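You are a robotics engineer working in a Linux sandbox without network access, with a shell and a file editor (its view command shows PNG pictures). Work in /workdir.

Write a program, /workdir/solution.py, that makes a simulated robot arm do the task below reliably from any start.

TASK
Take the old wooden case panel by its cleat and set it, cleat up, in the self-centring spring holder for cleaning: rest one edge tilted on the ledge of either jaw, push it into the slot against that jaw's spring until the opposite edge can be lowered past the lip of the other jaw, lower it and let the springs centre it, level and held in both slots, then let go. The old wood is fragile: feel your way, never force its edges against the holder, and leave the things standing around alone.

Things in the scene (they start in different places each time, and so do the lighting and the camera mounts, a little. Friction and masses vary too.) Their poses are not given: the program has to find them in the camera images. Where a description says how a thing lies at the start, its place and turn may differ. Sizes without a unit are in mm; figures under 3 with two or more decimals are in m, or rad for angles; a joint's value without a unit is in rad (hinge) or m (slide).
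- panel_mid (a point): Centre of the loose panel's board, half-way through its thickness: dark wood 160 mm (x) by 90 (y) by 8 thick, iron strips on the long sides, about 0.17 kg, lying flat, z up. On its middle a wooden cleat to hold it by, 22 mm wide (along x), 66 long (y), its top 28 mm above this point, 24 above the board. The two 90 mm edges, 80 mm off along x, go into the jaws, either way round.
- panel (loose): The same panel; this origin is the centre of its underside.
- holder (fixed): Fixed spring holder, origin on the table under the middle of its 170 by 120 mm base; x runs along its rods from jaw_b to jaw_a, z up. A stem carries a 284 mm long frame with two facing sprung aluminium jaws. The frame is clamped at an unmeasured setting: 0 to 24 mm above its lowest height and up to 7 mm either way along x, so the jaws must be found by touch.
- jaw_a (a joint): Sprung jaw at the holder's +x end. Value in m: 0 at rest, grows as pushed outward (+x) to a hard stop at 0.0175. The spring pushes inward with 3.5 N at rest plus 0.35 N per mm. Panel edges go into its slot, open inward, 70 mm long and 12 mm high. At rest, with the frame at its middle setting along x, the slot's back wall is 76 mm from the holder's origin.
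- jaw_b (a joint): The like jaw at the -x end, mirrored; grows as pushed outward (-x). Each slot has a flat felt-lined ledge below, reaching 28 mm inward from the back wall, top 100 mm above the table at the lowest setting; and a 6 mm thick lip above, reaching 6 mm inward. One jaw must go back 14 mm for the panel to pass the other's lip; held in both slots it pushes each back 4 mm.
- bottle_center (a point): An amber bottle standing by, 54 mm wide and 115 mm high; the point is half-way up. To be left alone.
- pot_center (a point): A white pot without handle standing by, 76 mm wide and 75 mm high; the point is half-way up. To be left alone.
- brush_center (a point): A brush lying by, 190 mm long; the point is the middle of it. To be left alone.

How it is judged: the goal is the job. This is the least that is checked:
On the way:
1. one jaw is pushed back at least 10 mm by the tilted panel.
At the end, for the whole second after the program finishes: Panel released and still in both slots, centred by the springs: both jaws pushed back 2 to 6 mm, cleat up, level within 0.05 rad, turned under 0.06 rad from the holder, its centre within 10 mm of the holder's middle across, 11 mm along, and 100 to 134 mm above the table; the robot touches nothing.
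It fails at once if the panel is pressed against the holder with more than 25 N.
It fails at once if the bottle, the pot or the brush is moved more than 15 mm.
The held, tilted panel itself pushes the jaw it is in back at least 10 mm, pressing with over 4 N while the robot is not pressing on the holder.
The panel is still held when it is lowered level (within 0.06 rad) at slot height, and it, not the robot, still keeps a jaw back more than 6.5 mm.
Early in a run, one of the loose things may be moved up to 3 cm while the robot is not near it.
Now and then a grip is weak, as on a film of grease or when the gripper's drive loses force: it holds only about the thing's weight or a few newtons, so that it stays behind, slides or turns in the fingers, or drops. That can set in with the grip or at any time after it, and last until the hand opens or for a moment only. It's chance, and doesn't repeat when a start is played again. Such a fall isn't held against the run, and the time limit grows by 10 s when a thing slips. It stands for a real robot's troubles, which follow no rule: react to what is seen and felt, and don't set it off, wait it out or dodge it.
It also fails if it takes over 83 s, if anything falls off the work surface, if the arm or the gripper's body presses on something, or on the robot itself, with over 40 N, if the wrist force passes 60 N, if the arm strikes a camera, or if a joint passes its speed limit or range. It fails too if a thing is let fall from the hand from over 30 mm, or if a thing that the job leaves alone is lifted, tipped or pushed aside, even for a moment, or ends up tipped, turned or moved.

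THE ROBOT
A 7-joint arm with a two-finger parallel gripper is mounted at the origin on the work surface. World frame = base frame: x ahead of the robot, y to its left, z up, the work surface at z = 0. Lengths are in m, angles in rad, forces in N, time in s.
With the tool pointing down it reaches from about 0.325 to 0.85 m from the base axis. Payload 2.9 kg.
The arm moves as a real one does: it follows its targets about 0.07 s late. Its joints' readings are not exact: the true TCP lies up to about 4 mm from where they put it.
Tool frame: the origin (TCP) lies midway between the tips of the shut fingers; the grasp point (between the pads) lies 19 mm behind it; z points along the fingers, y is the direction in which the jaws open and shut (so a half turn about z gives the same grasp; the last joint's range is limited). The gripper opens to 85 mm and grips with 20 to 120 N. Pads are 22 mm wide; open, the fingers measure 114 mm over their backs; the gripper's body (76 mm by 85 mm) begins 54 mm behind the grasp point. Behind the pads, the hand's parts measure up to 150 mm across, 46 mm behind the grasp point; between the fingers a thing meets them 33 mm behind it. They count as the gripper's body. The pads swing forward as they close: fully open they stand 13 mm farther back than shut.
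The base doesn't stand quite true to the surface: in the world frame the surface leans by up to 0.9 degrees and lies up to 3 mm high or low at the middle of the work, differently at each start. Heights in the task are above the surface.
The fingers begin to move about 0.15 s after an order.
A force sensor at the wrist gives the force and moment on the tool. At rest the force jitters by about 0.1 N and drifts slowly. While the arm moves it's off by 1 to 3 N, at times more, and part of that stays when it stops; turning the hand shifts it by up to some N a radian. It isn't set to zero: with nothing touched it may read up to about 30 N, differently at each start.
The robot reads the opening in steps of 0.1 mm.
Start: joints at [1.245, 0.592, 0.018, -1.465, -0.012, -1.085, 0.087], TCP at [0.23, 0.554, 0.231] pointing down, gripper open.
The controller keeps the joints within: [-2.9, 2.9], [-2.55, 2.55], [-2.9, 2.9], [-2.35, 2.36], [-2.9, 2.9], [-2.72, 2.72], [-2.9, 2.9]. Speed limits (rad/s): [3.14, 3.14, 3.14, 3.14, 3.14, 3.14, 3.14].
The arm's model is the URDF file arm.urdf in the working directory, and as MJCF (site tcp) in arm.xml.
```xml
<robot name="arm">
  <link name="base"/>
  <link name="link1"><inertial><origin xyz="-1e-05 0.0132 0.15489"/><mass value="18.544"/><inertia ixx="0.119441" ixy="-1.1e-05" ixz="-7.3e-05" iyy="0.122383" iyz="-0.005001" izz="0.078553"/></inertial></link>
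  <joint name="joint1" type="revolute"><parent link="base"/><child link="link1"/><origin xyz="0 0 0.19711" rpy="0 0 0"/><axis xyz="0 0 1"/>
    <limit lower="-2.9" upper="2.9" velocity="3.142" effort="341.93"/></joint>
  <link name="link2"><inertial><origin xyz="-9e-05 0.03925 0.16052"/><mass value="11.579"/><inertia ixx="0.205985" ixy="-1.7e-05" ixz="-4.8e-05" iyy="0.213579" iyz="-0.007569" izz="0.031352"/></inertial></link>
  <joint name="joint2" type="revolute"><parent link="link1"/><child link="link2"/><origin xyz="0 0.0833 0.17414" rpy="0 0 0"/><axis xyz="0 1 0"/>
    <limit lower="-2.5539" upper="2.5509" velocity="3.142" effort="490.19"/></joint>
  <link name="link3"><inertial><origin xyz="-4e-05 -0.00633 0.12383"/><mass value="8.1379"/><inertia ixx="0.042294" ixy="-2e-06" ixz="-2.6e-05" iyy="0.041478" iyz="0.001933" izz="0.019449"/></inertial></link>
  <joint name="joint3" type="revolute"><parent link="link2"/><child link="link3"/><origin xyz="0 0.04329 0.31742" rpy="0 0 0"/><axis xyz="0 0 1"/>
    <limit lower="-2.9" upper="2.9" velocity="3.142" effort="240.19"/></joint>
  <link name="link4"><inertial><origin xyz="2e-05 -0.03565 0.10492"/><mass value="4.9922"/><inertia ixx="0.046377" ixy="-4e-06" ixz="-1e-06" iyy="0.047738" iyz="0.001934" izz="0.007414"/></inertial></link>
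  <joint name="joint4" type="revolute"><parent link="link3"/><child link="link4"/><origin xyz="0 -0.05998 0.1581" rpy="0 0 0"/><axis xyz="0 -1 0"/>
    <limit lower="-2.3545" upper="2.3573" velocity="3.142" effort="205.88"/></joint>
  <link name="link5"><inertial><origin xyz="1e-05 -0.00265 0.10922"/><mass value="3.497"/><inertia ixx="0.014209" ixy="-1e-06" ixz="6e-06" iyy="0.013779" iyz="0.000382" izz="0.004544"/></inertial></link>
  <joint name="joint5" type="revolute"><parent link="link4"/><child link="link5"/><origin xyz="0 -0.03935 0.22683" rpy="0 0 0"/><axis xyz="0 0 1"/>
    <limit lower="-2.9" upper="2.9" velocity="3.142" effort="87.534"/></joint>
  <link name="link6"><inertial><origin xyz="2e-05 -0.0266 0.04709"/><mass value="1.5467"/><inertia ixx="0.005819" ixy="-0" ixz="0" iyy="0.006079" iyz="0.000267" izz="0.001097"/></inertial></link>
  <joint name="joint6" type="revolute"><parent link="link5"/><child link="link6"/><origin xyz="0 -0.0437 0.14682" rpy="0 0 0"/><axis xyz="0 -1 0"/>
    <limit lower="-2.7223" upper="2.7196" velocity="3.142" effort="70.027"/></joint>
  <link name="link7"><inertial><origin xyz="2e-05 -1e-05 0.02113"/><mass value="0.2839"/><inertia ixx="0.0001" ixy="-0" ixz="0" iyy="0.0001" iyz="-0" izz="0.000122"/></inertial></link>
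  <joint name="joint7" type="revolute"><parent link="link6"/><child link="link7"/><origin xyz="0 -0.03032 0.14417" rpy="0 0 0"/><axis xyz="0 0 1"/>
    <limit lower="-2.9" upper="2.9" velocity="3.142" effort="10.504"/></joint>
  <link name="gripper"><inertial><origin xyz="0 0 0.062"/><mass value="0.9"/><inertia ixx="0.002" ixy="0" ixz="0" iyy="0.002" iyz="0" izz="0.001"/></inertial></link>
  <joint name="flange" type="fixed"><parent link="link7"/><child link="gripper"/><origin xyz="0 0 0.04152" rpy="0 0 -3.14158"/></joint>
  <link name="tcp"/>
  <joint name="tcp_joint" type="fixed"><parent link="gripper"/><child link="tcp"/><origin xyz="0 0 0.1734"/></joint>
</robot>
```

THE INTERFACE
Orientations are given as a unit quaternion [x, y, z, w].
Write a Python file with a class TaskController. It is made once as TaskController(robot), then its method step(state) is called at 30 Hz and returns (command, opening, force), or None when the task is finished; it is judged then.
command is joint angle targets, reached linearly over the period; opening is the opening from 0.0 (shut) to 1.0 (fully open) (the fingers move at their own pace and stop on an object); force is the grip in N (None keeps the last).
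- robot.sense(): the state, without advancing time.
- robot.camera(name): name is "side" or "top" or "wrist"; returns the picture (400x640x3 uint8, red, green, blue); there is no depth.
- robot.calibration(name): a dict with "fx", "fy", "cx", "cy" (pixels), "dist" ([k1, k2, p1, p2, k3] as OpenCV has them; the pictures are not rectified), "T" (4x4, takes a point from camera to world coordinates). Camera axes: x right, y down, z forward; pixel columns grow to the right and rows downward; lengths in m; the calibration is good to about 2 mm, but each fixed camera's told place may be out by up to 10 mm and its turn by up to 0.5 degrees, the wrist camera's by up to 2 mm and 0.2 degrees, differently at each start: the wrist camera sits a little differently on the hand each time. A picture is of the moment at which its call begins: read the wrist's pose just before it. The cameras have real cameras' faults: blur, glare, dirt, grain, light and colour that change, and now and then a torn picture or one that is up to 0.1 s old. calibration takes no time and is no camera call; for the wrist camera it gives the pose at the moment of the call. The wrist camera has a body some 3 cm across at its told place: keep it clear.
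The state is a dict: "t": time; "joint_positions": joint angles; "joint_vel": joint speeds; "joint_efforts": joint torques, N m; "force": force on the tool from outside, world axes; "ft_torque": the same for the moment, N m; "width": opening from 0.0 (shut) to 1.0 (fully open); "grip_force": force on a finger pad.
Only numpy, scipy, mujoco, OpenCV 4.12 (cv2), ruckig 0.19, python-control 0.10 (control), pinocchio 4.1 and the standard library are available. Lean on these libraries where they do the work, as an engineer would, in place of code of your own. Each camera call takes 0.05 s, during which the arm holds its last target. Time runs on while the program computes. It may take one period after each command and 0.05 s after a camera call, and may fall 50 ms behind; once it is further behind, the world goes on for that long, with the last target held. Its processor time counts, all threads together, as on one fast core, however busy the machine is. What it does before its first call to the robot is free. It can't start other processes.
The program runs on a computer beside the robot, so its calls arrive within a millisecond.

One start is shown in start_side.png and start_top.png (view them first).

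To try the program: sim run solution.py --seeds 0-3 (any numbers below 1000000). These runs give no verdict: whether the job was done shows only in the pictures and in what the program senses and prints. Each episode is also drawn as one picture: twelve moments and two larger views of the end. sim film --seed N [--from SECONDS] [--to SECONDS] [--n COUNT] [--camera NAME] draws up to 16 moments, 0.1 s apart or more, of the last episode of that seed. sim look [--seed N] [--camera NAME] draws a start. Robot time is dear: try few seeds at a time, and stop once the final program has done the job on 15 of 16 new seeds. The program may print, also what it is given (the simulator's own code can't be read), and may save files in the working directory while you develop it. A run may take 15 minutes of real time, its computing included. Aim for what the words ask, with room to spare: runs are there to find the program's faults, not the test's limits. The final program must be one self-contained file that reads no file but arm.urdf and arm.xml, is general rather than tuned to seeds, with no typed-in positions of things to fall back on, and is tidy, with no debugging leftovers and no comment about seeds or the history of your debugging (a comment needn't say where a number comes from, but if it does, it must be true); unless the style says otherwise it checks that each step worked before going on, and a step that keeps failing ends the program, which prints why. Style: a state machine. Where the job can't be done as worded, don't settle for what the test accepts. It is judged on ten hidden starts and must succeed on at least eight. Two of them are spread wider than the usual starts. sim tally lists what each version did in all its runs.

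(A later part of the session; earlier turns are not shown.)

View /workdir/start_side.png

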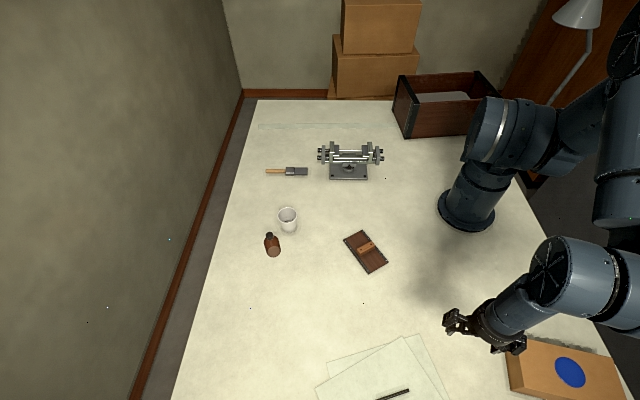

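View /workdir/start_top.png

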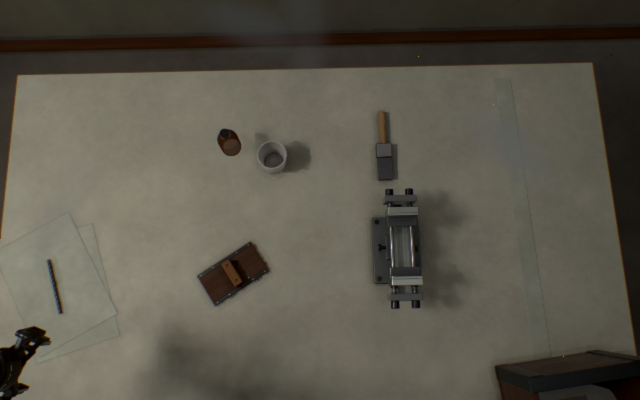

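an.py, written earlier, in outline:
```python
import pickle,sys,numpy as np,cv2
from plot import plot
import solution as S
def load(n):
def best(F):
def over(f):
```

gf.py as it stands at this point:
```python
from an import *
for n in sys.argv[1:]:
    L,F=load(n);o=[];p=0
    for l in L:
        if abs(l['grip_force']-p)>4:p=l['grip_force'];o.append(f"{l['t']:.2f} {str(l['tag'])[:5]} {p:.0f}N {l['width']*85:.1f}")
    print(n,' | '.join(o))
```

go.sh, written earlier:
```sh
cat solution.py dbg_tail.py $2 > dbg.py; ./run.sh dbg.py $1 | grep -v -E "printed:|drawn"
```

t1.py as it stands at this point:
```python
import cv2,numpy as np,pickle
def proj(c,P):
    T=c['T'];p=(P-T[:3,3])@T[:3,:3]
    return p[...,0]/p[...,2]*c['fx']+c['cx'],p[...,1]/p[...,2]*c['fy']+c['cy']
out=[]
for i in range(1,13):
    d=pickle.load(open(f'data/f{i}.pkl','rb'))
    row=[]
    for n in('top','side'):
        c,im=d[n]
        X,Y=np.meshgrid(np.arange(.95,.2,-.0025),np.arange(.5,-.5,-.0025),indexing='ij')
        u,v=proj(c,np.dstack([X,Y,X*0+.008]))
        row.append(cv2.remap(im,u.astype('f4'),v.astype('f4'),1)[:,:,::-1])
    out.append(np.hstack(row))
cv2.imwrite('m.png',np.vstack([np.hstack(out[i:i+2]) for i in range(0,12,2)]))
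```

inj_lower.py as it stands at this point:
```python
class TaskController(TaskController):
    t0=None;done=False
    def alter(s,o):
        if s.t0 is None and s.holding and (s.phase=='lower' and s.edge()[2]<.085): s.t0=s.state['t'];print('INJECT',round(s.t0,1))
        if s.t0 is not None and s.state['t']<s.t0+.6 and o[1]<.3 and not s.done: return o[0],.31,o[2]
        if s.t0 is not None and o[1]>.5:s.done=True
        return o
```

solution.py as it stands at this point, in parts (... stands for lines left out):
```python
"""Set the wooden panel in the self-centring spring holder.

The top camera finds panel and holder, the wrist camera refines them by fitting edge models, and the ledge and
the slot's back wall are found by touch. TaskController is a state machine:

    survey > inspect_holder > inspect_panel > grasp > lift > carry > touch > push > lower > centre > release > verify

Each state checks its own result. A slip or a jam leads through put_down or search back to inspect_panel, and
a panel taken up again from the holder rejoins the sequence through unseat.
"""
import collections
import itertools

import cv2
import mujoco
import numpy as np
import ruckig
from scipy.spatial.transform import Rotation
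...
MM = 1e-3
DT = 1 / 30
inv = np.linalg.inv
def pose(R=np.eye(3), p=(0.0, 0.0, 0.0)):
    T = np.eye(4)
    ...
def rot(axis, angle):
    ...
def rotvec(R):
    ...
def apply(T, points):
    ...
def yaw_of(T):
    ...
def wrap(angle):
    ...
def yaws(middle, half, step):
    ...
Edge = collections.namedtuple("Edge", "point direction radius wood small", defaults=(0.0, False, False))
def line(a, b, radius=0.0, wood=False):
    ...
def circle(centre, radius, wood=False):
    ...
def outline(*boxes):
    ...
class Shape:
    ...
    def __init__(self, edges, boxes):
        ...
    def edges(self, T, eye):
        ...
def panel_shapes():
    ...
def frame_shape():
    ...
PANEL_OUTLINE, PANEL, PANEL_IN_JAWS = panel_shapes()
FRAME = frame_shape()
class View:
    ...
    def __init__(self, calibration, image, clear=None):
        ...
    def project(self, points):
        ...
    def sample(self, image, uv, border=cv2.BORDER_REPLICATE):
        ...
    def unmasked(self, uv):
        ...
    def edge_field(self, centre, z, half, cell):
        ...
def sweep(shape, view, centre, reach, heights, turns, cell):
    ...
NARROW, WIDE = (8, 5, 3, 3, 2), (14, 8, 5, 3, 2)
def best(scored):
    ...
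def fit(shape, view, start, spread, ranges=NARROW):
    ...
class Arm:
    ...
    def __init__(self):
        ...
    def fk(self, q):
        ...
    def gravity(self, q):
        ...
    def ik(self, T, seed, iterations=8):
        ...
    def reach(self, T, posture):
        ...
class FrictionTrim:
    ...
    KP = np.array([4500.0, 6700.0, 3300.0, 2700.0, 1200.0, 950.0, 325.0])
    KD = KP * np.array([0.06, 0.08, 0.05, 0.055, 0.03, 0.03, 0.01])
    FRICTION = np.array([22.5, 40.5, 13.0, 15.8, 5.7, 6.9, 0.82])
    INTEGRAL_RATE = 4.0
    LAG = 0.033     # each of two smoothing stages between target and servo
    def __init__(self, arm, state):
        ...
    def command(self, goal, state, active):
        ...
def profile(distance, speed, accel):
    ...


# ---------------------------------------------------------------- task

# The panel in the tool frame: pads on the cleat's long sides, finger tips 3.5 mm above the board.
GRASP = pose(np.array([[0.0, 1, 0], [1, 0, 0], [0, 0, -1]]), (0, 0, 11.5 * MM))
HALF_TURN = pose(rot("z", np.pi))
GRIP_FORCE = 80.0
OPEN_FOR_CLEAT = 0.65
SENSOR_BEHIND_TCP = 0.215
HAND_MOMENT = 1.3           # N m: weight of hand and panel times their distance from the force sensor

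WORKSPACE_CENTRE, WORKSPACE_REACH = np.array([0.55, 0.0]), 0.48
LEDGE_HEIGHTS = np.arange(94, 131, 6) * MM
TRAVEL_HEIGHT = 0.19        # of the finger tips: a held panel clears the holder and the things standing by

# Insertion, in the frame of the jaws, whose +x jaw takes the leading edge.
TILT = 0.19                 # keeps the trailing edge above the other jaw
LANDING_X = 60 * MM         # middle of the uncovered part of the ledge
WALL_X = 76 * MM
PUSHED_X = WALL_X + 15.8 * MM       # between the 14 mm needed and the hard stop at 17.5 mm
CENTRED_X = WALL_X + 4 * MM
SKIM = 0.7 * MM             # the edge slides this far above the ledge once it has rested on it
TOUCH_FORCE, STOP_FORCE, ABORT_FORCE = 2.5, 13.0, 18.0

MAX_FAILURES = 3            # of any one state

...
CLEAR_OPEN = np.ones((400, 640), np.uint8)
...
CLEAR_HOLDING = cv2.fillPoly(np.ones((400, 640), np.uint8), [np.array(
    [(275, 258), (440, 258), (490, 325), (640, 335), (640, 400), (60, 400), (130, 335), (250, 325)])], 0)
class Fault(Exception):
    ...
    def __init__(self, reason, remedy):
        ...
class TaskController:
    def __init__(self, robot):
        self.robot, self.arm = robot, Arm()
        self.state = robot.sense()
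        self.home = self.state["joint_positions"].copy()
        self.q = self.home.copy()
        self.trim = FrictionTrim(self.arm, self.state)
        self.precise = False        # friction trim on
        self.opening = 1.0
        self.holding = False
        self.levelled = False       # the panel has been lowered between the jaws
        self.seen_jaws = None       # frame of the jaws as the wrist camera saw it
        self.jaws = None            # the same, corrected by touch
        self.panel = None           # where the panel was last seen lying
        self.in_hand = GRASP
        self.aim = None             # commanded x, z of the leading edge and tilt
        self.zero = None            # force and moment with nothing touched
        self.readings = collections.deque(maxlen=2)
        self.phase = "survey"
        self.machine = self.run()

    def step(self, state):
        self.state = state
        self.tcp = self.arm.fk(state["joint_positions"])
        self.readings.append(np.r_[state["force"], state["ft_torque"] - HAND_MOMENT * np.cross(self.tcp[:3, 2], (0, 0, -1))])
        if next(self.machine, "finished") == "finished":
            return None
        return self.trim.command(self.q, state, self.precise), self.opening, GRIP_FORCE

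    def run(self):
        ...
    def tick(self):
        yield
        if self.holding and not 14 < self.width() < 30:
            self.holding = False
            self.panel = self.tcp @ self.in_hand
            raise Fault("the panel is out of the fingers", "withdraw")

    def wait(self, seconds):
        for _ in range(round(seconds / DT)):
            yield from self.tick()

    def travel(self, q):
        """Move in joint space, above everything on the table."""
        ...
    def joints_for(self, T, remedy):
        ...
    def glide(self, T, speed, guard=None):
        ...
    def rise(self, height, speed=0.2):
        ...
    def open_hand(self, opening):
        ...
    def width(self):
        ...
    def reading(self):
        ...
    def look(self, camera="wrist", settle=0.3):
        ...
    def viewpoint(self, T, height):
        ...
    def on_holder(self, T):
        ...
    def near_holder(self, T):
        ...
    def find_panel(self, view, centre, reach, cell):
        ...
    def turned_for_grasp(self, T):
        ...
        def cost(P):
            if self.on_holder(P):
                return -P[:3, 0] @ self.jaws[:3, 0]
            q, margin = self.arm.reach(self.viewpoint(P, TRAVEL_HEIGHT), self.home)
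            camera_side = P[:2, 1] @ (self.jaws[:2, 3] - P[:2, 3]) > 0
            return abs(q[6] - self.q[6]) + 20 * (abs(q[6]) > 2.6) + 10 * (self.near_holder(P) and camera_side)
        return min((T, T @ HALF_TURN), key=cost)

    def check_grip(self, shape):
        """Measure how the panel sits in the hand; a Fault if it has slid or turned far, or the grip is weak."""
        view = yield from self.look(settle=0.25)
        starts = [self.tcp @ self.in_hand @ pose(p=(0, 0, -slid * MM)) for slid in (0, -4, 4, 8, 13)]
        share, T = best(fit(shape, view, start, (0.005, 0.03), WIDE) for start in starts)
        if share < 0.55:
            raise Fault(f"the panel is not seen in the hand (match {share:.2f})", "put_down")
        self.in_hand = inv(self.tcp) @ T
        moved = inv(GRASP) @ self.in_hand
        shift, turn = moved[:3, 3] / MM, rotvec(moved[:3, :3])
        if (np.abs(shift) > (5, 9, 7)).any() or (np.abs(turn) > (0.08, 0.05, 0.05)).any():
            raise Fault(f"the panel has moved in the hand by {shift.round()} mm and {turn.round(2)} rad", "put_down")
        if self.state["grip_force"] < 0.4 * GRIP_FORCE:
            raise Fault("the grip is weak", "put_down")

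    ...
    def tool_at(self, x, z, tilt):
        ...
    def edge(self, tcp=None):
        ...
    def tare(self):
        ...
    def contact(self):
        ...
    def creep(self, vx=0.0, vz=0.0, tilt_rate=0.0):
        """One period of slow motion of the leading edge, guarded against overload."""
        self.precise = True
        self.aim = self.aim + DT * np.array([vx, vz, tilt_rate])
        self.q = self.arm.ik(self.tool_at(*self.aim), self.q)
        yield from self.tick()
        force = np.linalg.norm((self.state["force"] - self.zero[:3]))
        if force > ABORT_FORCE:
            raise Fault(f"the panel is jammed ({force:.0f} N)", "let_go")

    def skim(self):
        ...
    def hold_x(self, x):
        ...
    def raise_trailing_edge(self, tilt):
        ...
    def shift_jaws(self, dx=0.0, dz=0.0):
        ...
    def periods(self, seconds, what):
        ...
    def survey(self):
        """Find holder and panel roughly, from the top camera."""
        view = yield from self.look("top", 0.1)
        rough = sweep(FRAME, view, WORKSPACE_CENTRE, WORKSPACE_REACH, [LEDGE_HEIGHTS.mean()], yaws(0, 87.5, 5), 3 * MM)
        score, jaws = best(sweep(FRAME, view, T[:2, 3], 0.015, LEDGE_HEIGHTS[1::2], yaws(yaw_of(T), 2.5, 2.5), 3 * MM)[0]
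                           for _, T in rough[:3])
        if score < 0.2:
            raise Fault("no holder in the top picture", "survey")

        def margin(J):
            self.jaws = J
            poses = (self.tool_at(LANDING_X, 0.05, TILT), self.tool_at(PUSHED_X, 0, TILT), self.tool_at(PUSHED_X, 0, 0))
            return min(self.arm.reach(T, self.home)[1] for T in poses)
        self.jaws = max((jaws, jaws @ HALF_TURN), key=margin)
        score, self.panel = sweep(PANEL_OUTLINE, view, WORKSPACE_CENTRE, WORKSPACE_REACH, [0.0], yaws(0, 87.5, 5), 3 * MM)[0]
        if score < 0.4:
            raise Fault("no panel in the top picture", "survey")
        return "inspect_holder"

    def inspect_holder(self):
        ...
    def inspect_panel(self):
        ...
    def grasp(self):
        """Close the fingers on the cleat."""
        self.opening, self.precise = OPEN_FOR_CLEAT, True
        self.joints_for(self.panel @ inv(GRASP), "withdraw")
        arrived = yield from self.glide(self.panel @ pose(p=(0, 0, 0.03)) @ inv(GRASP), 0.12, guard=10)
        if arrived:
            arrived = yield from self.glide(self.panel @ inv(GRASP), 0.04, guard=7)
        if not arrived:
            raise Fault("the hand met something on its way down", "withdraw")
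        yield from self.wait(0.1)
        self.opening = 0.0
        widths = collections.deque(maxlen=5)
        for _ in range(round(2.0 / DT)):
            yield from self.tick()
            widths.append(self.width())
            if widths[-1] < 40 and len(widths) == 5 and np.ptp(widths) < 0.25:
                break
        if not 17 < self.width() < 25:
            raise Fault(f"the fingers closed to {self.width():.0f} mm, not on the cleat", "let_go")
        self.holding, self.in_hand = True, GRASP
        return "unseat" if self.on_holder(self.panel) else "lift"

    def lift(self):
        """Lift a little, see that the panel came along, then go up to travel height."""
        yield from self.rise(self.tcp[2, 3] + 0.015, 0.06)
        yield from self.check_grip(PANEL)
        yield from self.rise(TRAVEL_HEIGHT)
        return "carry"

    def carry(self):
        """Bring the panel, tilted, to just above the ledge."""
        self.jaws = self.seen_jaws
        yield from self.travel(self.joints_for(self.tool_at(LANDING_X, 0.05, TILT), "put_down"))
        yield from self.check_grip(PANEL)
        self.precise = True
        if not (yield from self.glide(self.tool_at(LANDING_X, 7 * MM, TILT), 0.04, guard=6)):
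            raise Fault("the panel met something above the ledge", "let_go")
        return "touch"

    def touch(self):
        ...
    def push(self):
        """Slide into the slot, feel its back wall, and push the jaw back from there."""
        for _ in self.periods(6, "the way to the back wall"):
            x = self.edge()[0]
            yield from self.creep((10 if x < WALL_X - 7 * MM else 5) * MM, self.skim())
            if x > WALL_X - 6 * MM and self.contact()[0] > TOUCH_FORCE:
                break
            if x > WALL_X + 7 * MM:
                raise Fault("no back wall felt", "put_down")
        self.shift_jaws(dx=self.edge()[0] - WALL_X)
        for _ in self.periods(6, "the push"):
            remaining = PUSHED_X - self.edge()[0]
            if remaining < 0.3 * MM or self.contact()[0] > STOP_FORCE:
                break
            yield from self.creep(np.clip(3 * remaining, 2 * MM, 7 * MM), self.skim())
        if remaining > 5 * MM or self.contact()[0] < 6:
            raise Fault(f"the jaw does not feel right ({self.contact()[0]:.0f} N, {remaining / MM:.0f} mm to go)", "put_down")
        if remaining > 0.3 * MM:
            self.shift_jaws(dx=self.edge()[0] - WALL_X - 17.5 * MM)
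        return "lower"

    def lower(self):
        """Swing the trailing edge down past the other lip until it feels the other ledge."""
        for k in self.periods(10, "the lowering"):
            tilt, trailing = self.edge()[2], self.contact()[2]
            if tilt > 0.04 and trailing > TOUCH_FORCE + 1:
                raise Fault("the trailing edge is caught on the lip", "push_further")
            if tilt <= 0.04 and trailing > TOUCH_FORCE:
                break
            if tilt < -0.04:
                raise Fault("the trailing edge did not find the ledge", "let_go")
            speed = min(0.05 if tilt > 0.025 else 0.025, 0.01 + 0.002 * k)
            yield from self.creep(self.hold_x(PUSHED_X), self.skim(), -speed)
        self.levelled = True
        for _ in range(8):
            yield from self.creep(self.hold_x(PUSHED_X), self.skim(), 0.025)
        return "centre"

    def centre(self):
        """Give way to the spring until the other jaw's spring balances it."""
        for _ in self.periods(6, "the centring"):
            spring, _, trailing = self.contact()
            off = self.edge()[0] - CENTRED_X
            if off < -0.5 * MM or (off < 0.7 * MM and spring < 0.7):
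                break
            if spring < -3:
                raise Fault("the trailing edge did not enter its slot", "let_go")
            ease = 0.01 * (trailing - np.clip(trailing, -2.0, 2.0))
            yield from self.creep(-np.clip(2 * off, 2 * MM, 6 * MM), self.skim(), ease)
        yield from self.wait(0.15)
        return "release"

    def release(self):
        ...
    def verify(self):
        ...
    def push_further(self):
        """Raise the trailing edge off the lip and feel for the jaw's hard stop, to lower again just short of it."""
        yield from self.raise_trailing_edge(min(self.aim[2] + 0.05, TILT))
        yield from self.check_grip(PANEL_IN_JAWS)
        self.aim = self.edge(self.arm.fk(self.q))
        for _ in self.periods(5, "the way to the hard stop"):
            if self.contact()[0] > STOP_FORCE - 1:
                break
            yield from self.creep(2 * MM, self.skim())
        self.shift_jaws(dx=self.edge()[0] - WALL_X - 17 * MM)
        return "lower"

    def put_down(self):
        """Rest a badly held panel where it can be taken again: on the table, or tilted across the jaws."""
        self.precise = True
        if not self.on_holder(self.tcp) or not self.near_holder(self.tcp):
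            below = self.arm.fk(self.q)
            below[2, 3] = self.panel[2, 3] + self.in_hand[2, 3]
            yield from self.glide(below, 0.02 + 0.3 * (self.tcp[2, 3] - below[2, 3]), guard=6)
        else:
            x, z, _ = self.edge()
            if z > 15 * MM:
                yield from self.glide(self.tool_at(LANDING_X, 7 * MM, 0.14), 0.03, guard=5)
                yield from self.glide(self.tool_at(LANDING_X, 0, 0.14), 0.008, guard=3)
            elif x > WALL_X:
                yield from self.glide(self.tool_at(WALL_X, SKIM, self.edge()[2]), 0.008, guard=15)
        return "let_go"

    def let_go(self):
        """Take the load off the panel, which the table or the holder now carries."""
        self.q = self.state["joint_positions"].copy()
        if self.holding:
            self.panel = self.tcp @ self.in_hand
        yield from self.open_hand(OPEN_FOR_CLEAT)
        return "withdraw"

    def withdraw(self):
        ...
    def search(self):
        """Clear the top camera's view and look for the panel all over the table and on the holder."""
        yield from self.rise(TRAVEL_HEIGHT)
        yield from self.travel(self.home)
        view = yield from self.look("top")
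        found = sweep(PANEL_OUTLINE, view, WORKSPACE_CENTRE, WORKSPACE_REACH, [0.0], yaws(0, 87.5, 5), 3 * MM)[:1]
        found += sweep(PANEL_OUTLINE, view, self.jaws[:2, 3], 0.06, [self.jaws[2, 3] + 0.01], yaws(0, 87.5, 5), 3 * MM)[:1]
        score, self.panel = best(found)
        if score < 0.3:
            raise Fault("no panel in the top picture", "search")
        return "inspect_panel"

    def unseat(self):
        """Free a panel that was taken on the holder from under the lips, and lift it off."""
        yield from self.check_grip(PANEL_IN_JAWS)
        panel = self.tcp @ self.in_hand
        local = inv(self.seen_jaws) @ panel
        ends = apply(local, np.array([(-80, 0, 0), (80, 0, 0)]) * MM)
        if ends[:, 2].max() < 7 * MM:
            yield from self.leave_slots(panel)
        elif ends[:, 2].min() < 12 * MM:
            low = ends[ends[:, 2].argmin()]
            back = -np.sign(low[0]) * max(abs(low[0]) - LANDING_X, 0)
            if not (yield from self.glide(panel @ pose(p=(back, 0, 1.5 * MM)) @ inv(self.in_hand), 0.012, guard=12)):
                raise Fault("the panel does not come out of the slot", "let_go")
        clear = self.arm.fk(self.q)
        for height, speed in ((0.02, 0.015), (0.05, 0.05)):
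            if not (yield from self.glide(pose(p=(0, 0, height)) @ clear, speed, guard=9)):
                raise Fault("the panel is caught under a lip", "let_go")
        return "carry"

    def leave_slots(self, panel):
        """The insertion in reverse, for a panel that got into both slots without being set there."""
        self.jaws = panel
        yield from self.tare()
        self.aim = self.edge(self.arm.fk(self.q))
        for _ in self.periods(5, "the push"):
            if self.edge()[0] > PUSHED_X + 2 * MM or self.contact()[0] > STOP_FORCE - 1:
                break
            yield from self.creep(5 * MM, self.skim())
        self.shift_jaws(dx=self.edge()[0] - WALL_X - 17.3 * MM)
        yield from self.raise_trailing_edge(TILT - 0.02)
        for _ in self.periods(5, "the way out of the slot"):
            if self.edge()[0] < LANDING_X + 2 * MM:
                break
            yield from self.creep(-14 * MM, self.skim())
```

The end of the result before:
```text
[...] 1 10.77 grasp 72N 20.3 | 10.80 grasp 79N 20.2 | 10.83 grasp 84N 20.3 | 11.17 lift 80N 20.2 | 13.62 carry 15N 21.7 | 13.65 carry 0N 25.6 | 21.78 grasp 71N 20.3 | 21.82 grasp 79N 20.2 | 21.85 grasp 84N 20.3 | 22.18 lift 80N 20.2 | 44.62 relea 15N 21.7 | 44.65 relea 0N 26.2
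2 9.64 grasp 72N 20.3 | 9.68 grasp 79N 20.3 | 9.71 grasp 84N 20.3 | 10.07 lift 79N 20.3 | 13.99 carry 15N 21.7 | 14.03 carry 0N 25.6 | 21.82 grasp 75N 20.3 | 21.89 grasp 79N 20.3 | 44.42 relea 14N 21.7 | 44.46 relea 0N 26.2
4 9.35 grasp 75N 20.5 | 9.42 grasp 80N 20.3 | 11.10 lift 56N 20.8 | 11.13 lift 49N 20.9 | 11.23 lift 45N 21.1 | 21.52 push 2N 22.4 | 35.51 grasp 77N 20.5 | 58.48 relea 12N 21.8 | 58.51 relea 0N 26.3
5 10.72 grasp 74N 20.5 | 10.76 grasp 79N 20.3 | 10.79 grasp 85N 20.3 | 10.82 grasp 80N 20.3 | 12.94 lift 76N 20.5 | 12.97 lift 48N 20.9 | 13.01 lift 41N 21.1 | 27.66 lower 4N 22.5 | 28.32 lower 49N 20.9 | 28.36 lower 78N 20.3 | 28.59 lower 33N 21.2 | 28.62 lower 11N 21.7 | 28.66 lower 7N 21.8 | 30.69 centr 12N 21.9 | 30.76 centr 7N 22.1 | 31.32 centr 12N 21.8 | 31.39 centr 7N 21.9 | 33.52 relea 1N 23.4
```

```bash
cd /workdir; python - <<'E'
s=open('/workdir/solution.py').read()
def rep(a,b):
    global s
    assert s.count(a)==1,(s.count(a),a);s=s.replace(a,b)
def between(a,b,new):
    global s
    i=s.index(a);j=s.index(b,i) if b else len(s);s=s[:i]+new+s[j:]
rep("A slip or a jam leads through put_down or search back to inspect_panel, and\na panel taken up again from the holder rejoins the sequence through unseat.",
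    "A slip or a jam leads through the recovery states back to inspect_panel, and\na panel taken up again from the holder rejoins the sequence through unseat.")
rep('''            self.holding = False
            self.panel = self.tcp @ self.in_hand
            raise Fault''','''            self.note_release()
            raise Fault''')
rep('''    def wait(self, seconds):''','''    def note_release(self):
        """The panel has left the hand: expect it straight below, on the jaws or on the table."""
        self.holding = False
        self.panel = self.tcp @ self.in_hand
        over_jaws = np.linalg.norm(self.panel[:2, 3] - self.jaws[:2, 3]) < 0.06
        self.panel[2, 3] = self.jaws[2, 3] + 0.01 if over_jaws else 0.0

    def wait(self, seconds):''')
rep('''        if self.holding:
            self.panel = self.tcp @ self.in_hand
''','''        if self.holding:
            self.note_release()
''')
rep('''    def check_grip(self, shape):
        """Measure how the panel sits in the hand; a Fault if it has slid or turned far, or the grip is weak."""''','''    def check_grip(self, shape, remedy):
        """Measure how the panel sits in the hand; a Fault if it has slid or turned far, or the grip is weak."""''')
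rep('''(match {share:.2f})", "put_down")''','''(match {share:.2f})", remedy)''')
rep('''{turn.round(2)} rad", "put_down")
        if self.state["grip_force"] < 0.4 * GRIP_FORCE:
            raise Fault("the grip is weak", "put_down")
''','''{turn.round(2)} rad", remedy)
        self.check_squeeze(GRIP_TO_INSERT, remedy)

    def check_squeeze(self, least, remedy):
        if self.state["grip_force"] < least:
            raise Fault(f"the grip is weak ({self.state['grip_force']:.0f} N)", remedy)
''')
rep("GRIP_FORCE = 80.0\n","GRIP_FORCE = 80.0\nGRIP_TO_CARRY, GRIP_TO_INSERT = 60.0, 25.0      # least pad force to go on with\n")
between('    def lift(self):','    def carry(self):','''    def lift(self):
        """Lift a little, see that the panel came along, then go up to travel height."""
        yield from self.rise(self.tcp[2, 3] + 0.015, 0.06)
        yield from self.check_grip(PANEL, "put_back")
        self.check_squeeze(GRIP_TO_CARRY, "put_back")
        yield from self.rise(TRAVEL_HEIGHT)
        self.check_squeeze(GRIP_TO_CARRY, "put_back")
        return "carry"

''')
rep('''TILT), "put_down"))
        yield from self.check_grip(PANEL)''','''TILT), "put_back"))
        yield from self.check_grip(PANEL, "put_down")''')
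s=s.replace("self.check_grip(PANEL_IN_JAWS)\n        self.aim",'self.check_grip(PANEL_IN_JAWS, "put_down")\n        self.aim').replace("self.check_grip(PANEL_IN_JAWS)\n",'self.check_grip(PANEL_IN_JAWS, "let_go")\n')
between('    def put_down(self):','    def let_go(self):','''    def put_back(self):
        """Set a badly held panel back on the table, where it came from."""
        taken = self.panel @ inv(GRASP)
        if self.tcp[2, 3] > taken[2, 3] + 0.04:
            yield from self.glide(pose(p=(0, 0, 0.03)) @ taken, 0.15)
        yield from self.glide(taken, 0.02, guard=5)
        return "let_go"

    def put_down(self):
        """Rest a badly held panel tilted across the jaws, where it can be taken again."""
        self.precise = True
        x, z, tilt = self.edge()
        if z > 15 * MM:
            if (yield from self.glide(self.tool_at(LANDING_X, 15 * MM, RESTING_TILT), 0.03, guard=5)):
                yield from self.glide(self.tool_at(LANDING_X, 0, RESTING_TILT), 0.012, guard=3)
        elif x > WALL_X:
            yield from self.glide(self.tool_at(WALL_X, SKIM, tilt), 0.01, guard=13)
        return "let_go"

''')
rep("LANDING_X = 60","RESTING_TILT = 0.14         # with the underside on the other jaw\nLANDING_X = 60")
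rep('''        if remaining > 0.3 * MM:
            self.shift_jaws(dx=self.edge()[0] - WALL_X - 17.5 * MM)
''','''        if remaining > 0.3 * MM:
            self.shift_jaws(dx=self.edge()[0] - STOP_X)
        self.check_squeeze(GRIP_TO_INSERT, "put_down")
''')
rep("PUSHED_X = WALL_X + 15.8 * MM       # between the 14 mm needed and the hard stop at 17.5 mm","STOP_X = WALL_X + 17.5 * MM\nPUSHED_X = WALL_X + 15.8 * MM       # between the 14 mm needed and the hard stop")
rep("self.edge()[0] - WALL_X - 17 * MM","self.edge()[0] - STOP_X + 0.5 * MM")
rep("self.edge()[0] - WALL_X - 17.3 * MM","self.edge()[0] - STOP_X + 0.5 * MM")
rep('''            tilt, trailing = self.edge()[2], self.contact()[2]
''','''            tilt, (spring, _, trailing) = self.edge()[2], self.contact()
            if spring < 3:
                raise Fault("the jaw is no longer pushed back", "let_go")
''')
rep("if off < -0.5 * MM or (off < 0.7 * MM and spring < 0.7):","if off < -0.7 * MM or (off < 0.3 * MM and spring < 0.7):")
between('        self.joints_for(self.panel @ inv(GRASP), "withdraw")','        widths = collections','''        self.joints_for(self.panel @ inv(GRASP), "withdraw")
        speed = 0.06 if self.near_holder(self.panel) else 0.12
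        for height, speed, guard in ((0.03, speed, 10), (0.0, speed / 3, 7)):
            if not (yield from self.glide(self.panel @ pose(p=(0, 0, height)) @ inv(GRASP), speed, guard)):
                raise Fault("the hand met something on its way down", "withdraw")
        for self.opening in np.r_[np.linspace(OPEN_FOR_CLEAT, 0.32, 6), np.linspace(0.31, 0.2, 10), 0.0]:
            yield from self.tick()
''')
rep('''            low = ends[ends[:, 2].argmin()]
            back = -np.sign(low[0]) * max(abs(low[0]) - LANDING_X, 0)
            if not (yield from self.glide(panel @ pose(p=(back, 0, 1.5 * MM)) @ inv(self.in_hand), 0.012, guard=12)):
                raise Fault("the panel does not come out of the slot", "let_go")
''','''            low = ends[ends[:, 2].argmin()]
            back = -np.sign(low[0]) * max(abs(low[0]) - LANDING_X, 0)
            for slide, speed in ((0.0, 0.005), (back, 0.012)):
                if not (yield from self.glide(panel @ pose(p=(slide, 0, 1.7 * MM)) @ inv(self.in_hand), speed, guard=14)):
                    raise Fault("the panel does not come out of the slot", "let_go")
''')
rep('''        self.readings.append(np.r_[state["force"], state["ft_torque"] - HAND_MOMENT * np.cross(self.tcp[:3, 2], (0, 0, -1))])
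''','''        weight_moment = HAND_MOMENT * np.cross(self.tcp[:3, 2], (0, 0, -1))
        self.readings.append(np.r_[state["force"], state["ft_torque"] - weight_moment])
''')
rep('''np.linalg.norm((self.state["force"] - self.zero[:3]))''','''np.linalg.norm(self.state["force"] - self.zero[:3])''')
open('/workdir/solution.py','w').write(s)
E
cat > t8.py <<'E'
from an import *
from solution import *
for i in range(1,13):
  d=pickle.load(open(f'data/f{i}.pkl','rb'));o=[]
  for cam in('top','side'):
    view=View(*d[cam])
    rough = sweep(FRAME, view, WORKSPACE_CENTRE, WORKSPACE_REACH, [LEDGE_HEIGHTS.mean()], yaws(0, 87.5, 5), 3 * MM)
    s,J=best(sweep(FRAME, view, T[:2, 3], 0.015, LEDGE_HEIGHTS[1::2], yaws(yaw_of(T), 2.5, 2.5), 3 * MM)[0] for _, T in rough[:3])
    s2,P=sweep(PANEL_OUTLINE, view, WORKSPACE_CENTRE, WORKSPACE_REACH, [0.0], yaws(0, 87.5, 5), 3 * MM)[0]
    o+=[round(s,2),J[:2,3]*1e3,round(yaw_of(J),2),round(s2,2),P[:2,3]*1e3,'|']
  print(i,*o)
E
python t8.py
```

```text
1 0.42 [421. -81.] 0.31 0.82 [577. 273.] | 0.37 [427. -96.] 0.31 0.76 [586. 258.] |
2 0.46 [613. 228.] -0.31 0.85 [ 652. -183.] | 0.39 [610. 225.] -0.31 0.78 [ 655. -168.] |
3 0.47 [ 394. -174.] 0.04 0.81 [508. 162.] | 0.42 [ 391. -168.] 0.04 0.81 [508. 171.] |
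4 0.43 [529. 138.] -0.31 0.82 [ 529. -213.] | 0.4 [532. 135.] -0.31 0.73 [ 541. -210.] |
5 0.49 [ 484. -231.] -0.17 0.77 [496. 330.] | 0.3 [ 484. -234.] -0.13 0.73 [496. 327.] |
6 0.44 [ 448. -195.] -0.26 0.81 [463. 291.] | 0.39 [ 448. -198.] -0.26 0.72 [466. 300.] |
7 0.53 [ 517. -168.] -0.17 0.73 [532. 342.] | 0.4 [ 520. -171.] -0.17 0.72 [535. 348.] |
8 0.49 [496. 276.] 0.17 0.77 [ 481. -222.] | 0.44 [487. 267.] 0.22 0.71 [ 475. -228.] |
9 0.46 [ 667. -255.] 0.17 0.74 [679. 234.] | 0.33 [ 658. -237.] 0.22 0.69 [670. 252.] |
10 0.44 [535. 219.] -0.26 0.8 [ 484. -288.] | 0.46 [529. 216.] -0.26 0.76 [ 484. -276.] |
11 0.44 [574. 111.] -0.35 0.73 [ 505. -225.] | 0.39 [592. 105.] -0.31 0.69 [ 529. -225.] |
12 0.51 [ 454. -153.] -0.22 0.8 [541. 342.] | 0.41 [ 457. -177.] -0.22 0.69 [541. 345.] |
```

```bash
cd /workdir; python - <<'E'
s=open('/workdir/solution.py').read()
def rep(a,b):
    global s
    assert s.count(a)==1,(s.count(a),a);s=s.replace(a,b)
rep('self.look("top", 0.1)','self.look(next(self.overviews), 0.2)')
rep('self.look("top")','self.look(next(self.overviews))')
rep('        self.phase = "survey"\n','        self.overviews = itertools.cycle(("top", "side"))\n        self.phase = "survey"\n')
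s=s.replace("in the top picture","to be seen").replace("roughly, from the top camera.","roughly, from a fixed camera (the other one on a second try).").replace("Clear the top camera's view","Clear the fixed cameras' view").replace("The top camera finds","A fixed camera finds")
open('/workdir/solution.py','w').write(s)
E
cat > inj_lip.py <<'E'
class TaskController(TaskController):
    done=False
    def inject(s,st):
        if not s.done and s.phase=='push' and s.edge()[0]>.085: s.done=True;s.shift_jaws(dx=-.003);print('INJECT lip')
E
sed 's/s.edge()\[2\]<.085/s.edge()[2]<.035/; s/o\[0\],.31/o[0],.45/' inj_lower.py > inj_snap.py
sed 's/<.4)/<.2)/; s/o\[0\],.31/o[0],.45/' inj_carry.py > inj_near.py; cat inj_near.py
./go.sh 6 inj_lip.py; ./go.sh 7 inj_snap.py; ./go.sh 12 inj_near.py; python gf.py 6 7 12; python an.py 6 22 34; cp m.png m3.png; python an.py 7 26 56
```

```text
class TaskController(TaskController):
    t0=None;done=False
    def alter(s,o):
        if s.t0 is None and s.holding and (s.phase=='carry' and np.linalg.norm(s.tcp[:2,3]-s.jaws[:2,3])<.2): s.t0=s.state['t'];print('INJECT',round(s.t0,1))
        if s.t0 is not None and s.state['t']<s.t0+.45 and o[1]<.3 and not s.done: return o[0],.45,o[2]
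        if s.t0 is not None and o[1]>.5:s.done=True
        return o
seed 6: ran (40.73 s, 1.19 s of it while the program computed)
  peaks (forces smoothed over 0.04 s; joint_speed as a share of its limit): {'wrist_N': 12.07, 'joint_speed': 0.38}
    INJECT lip
    26.0 s, lower: the trailing edge is caught on the lip
    39.3 s: the panel is seated (match 0.94, off by [ 0.8 -1.1  0.6] mm and [ 0.002  0.007 -0.001] rad)
1 run
seed 7: ran (71.38 s, 1.32 s of it while the program computed)
  peaks (forces smoothed over 0.04 s; joint_speed as a share of its limit): {'wrist_N': 11.97, 'joint_speed': 0.39}
    INJECT 27.6
    27.8 s, lower: the panel is out of the fingers
    69.9 s: the panel is seated (match 0.97, off by [ 0.1 -0.6  0.4] mm and [-0.004 -0.005 -0.001] rad)
1 run
seed 12: ran (32.77 s, 2.87 s of it while the program computed)
  peaks (forces smoothed over 0.04 s; joint_speed as a share of its limit): {'wrist_N': 4.8, 'joint_speed': 0.5}
    INJECT 14.3
    14.8 s, carry: the panel is out of the fingers
    17.1 s, inspect_panel: the panel is not in view (match 0.25)
    22.0 s, inspect_panel: the panel is not in view (match 0.36)
    26.6 s, inspect_panel: the panel is not in view (match 0.23)
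    31.1 s, inspect_panel: the panel is not in view (match 0.23)
    Giving up: inspect_panel keeps failing.
1 run
6 10.43 grasp 13N 21.7 | 10.46 grasp 39N 21.1 | 10.49 grasp 63N 20.6 | 10.53 grasp 78N 20.2 | 36.84 relea 16N 21.7 | 36.88 relea 0N 26.2
7 10.18 grasp 12N 21.7 | 10.21 grasp 39N 21.1 | 10.24 grasp 64N 20.6 | 10.28 grasp 78N 20.3 | 27.77 lower 15N 21.7 | 27.81 lower 4N 26.2 | 36.66 grasp 12N 21.7 | 36.69 grasp 39N 21.1 | 36.73 grasp 64N 20.6 | 36.76 grasp 78N 20.2 | 67.49 relea 16N 21.7 | 67.53 relea 0N 26.2
12 10.51 grasp 12N 21.7 | 10.54 grasp 38N 21.1 | 10.57 grasp 63N 20.5 | 10.61 grasp 78N 20.2 | 14.49 carry 17N 21.7 | 14.53 carry 0N 26.2
[('inspect_holder', 0.2), ('inspect_panel', 3.5), ('grasp', 7.3), ('lift', 10.7), ('carry', 13.2), ('touch', 16.8), ('push', 19.0), ('lower', 24.0), ('push_further', 26.0), ('lower', 30.3), ('centre', 34.0), ('release', 36.7), ('verify', 38.0), (None, 39.3)]
[('inspect_holder', 0.2), ('inspect_panel', 3.4), ('grasp', 7.0), ('lift', 10.4), ('carry', 12.9), ('touch', 16.5), ('push', 18.6), ('lower', 24.0), ('withdraw', 27.8), ('inspect_panel', 29.6), ('grasp', 31.7), ('unseat', 36.9), ('carry', 48.8), ('touch', 51.2), ('push', 53.3), ('lower', 58.7), ('centre', 64.1), ('release', 67.3), ('verify', 68.7), (None, 69.9)]
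```

View /workdir/m3.png

View /workdir/m.png

```bash
cd /workdir; sim film --seed 12 --from 14.2 --to 17.2 --n 12 --camera side; python -c "
from an import *
L,F=load(12);mont([over(f) for f in best(F)][4:])"
```

View /workdir/m2.png

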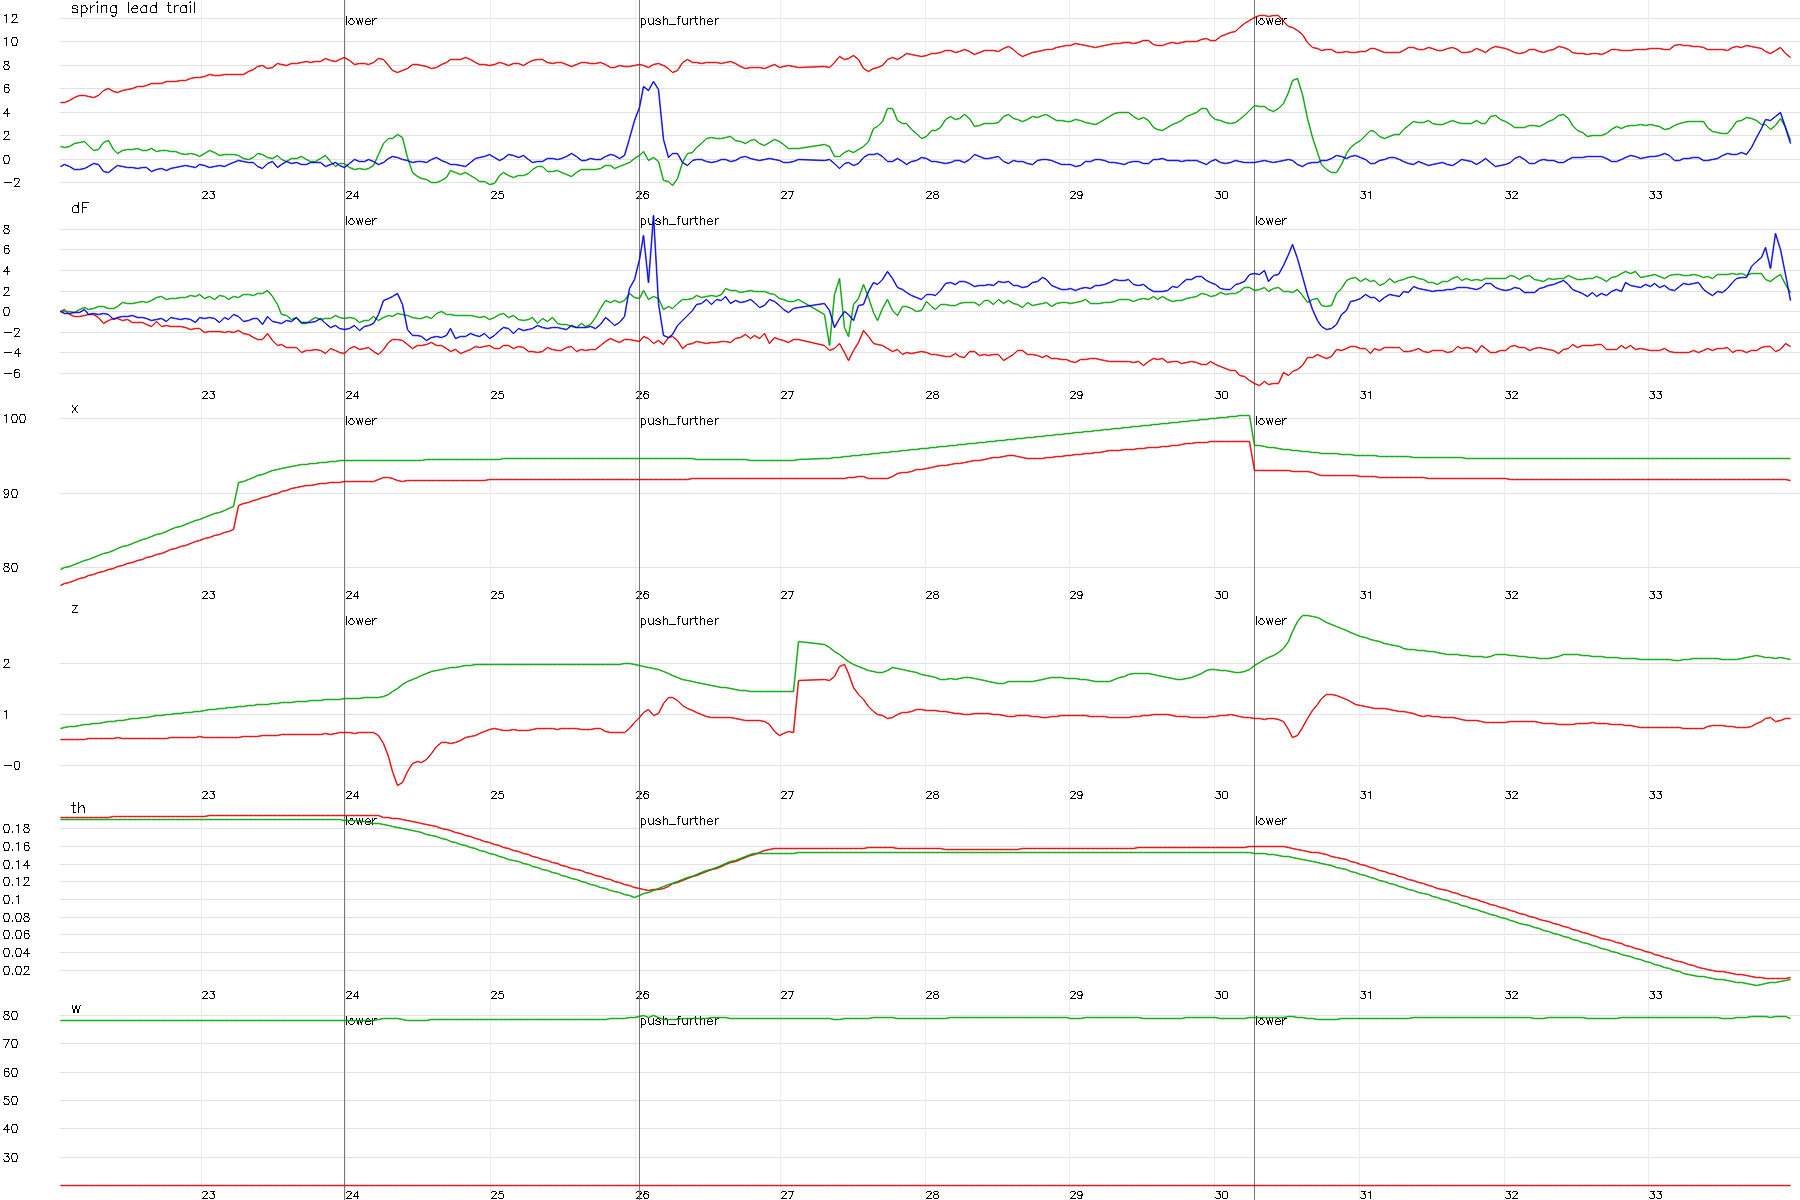

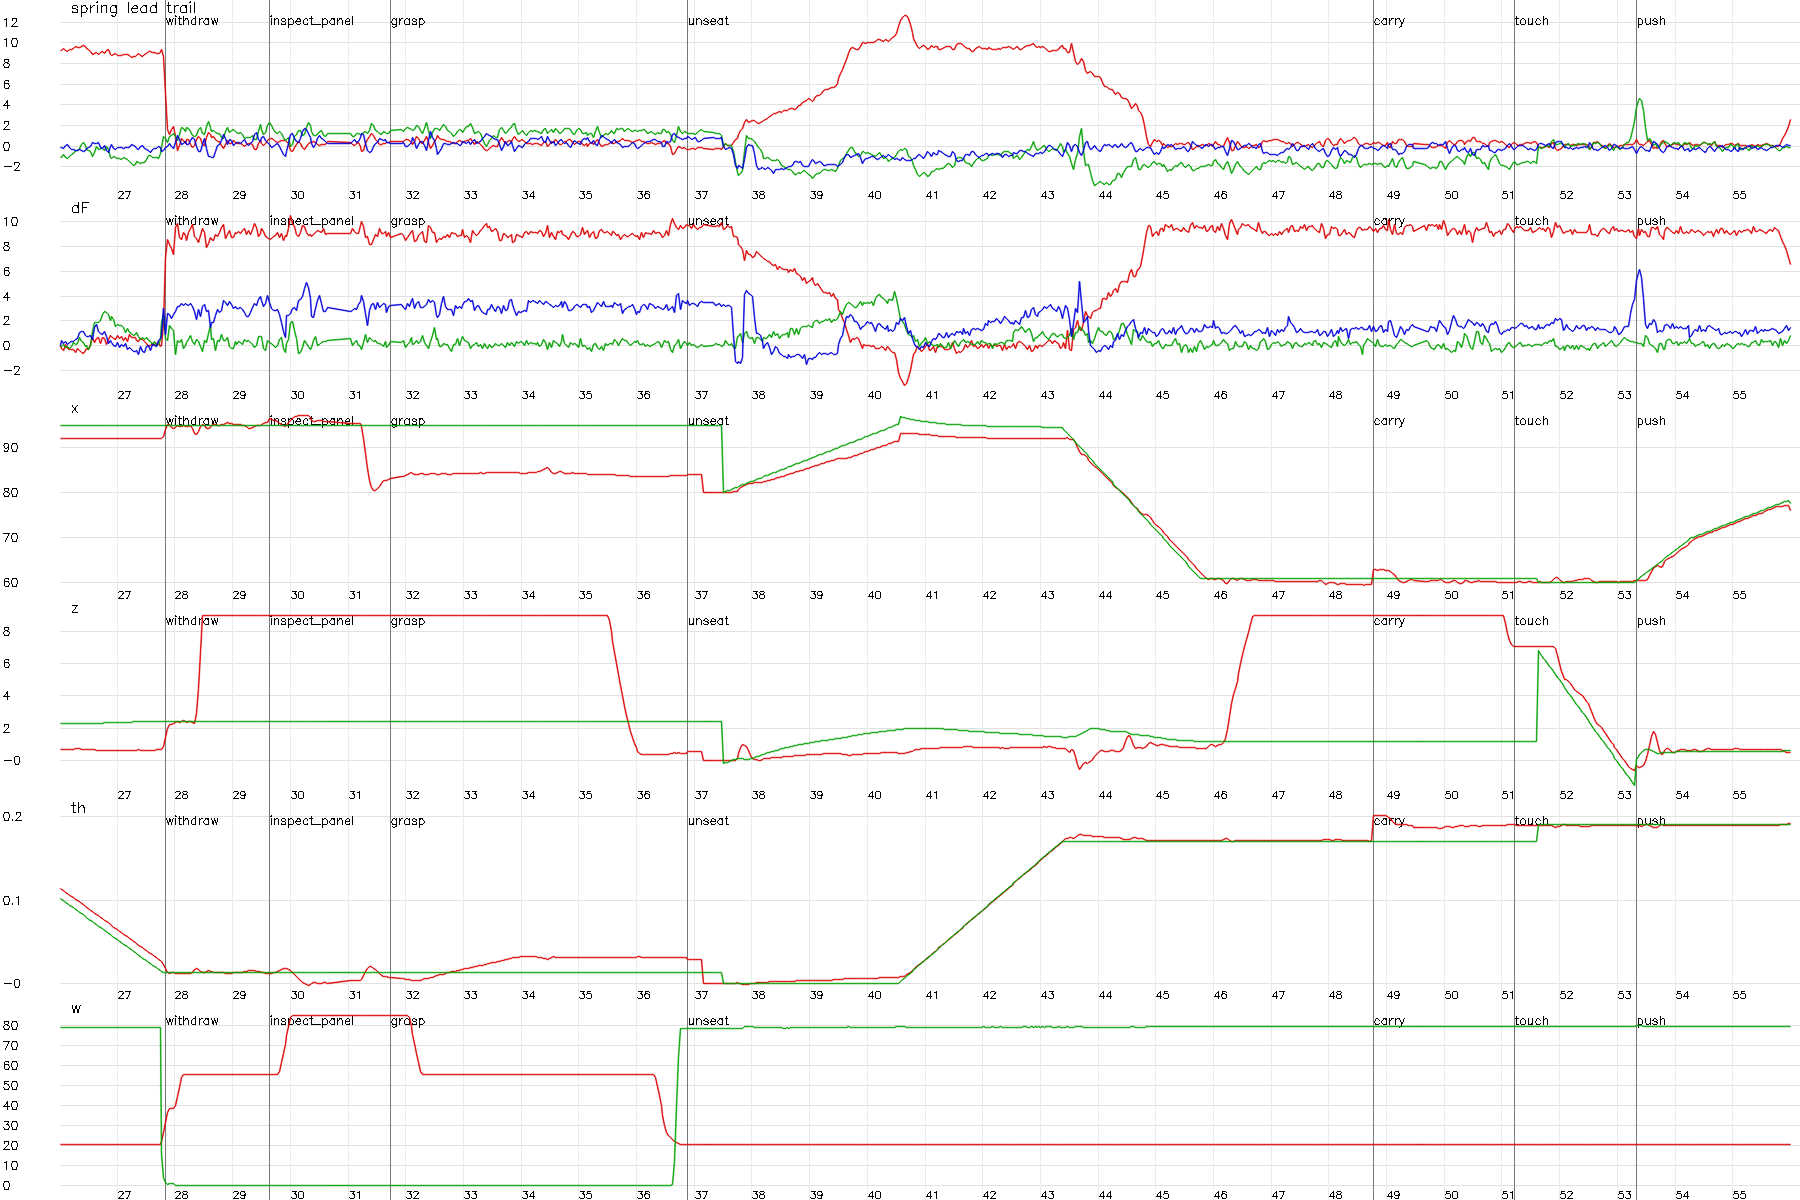

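```text
picture: /workdir/pics/part_0_12.png
```

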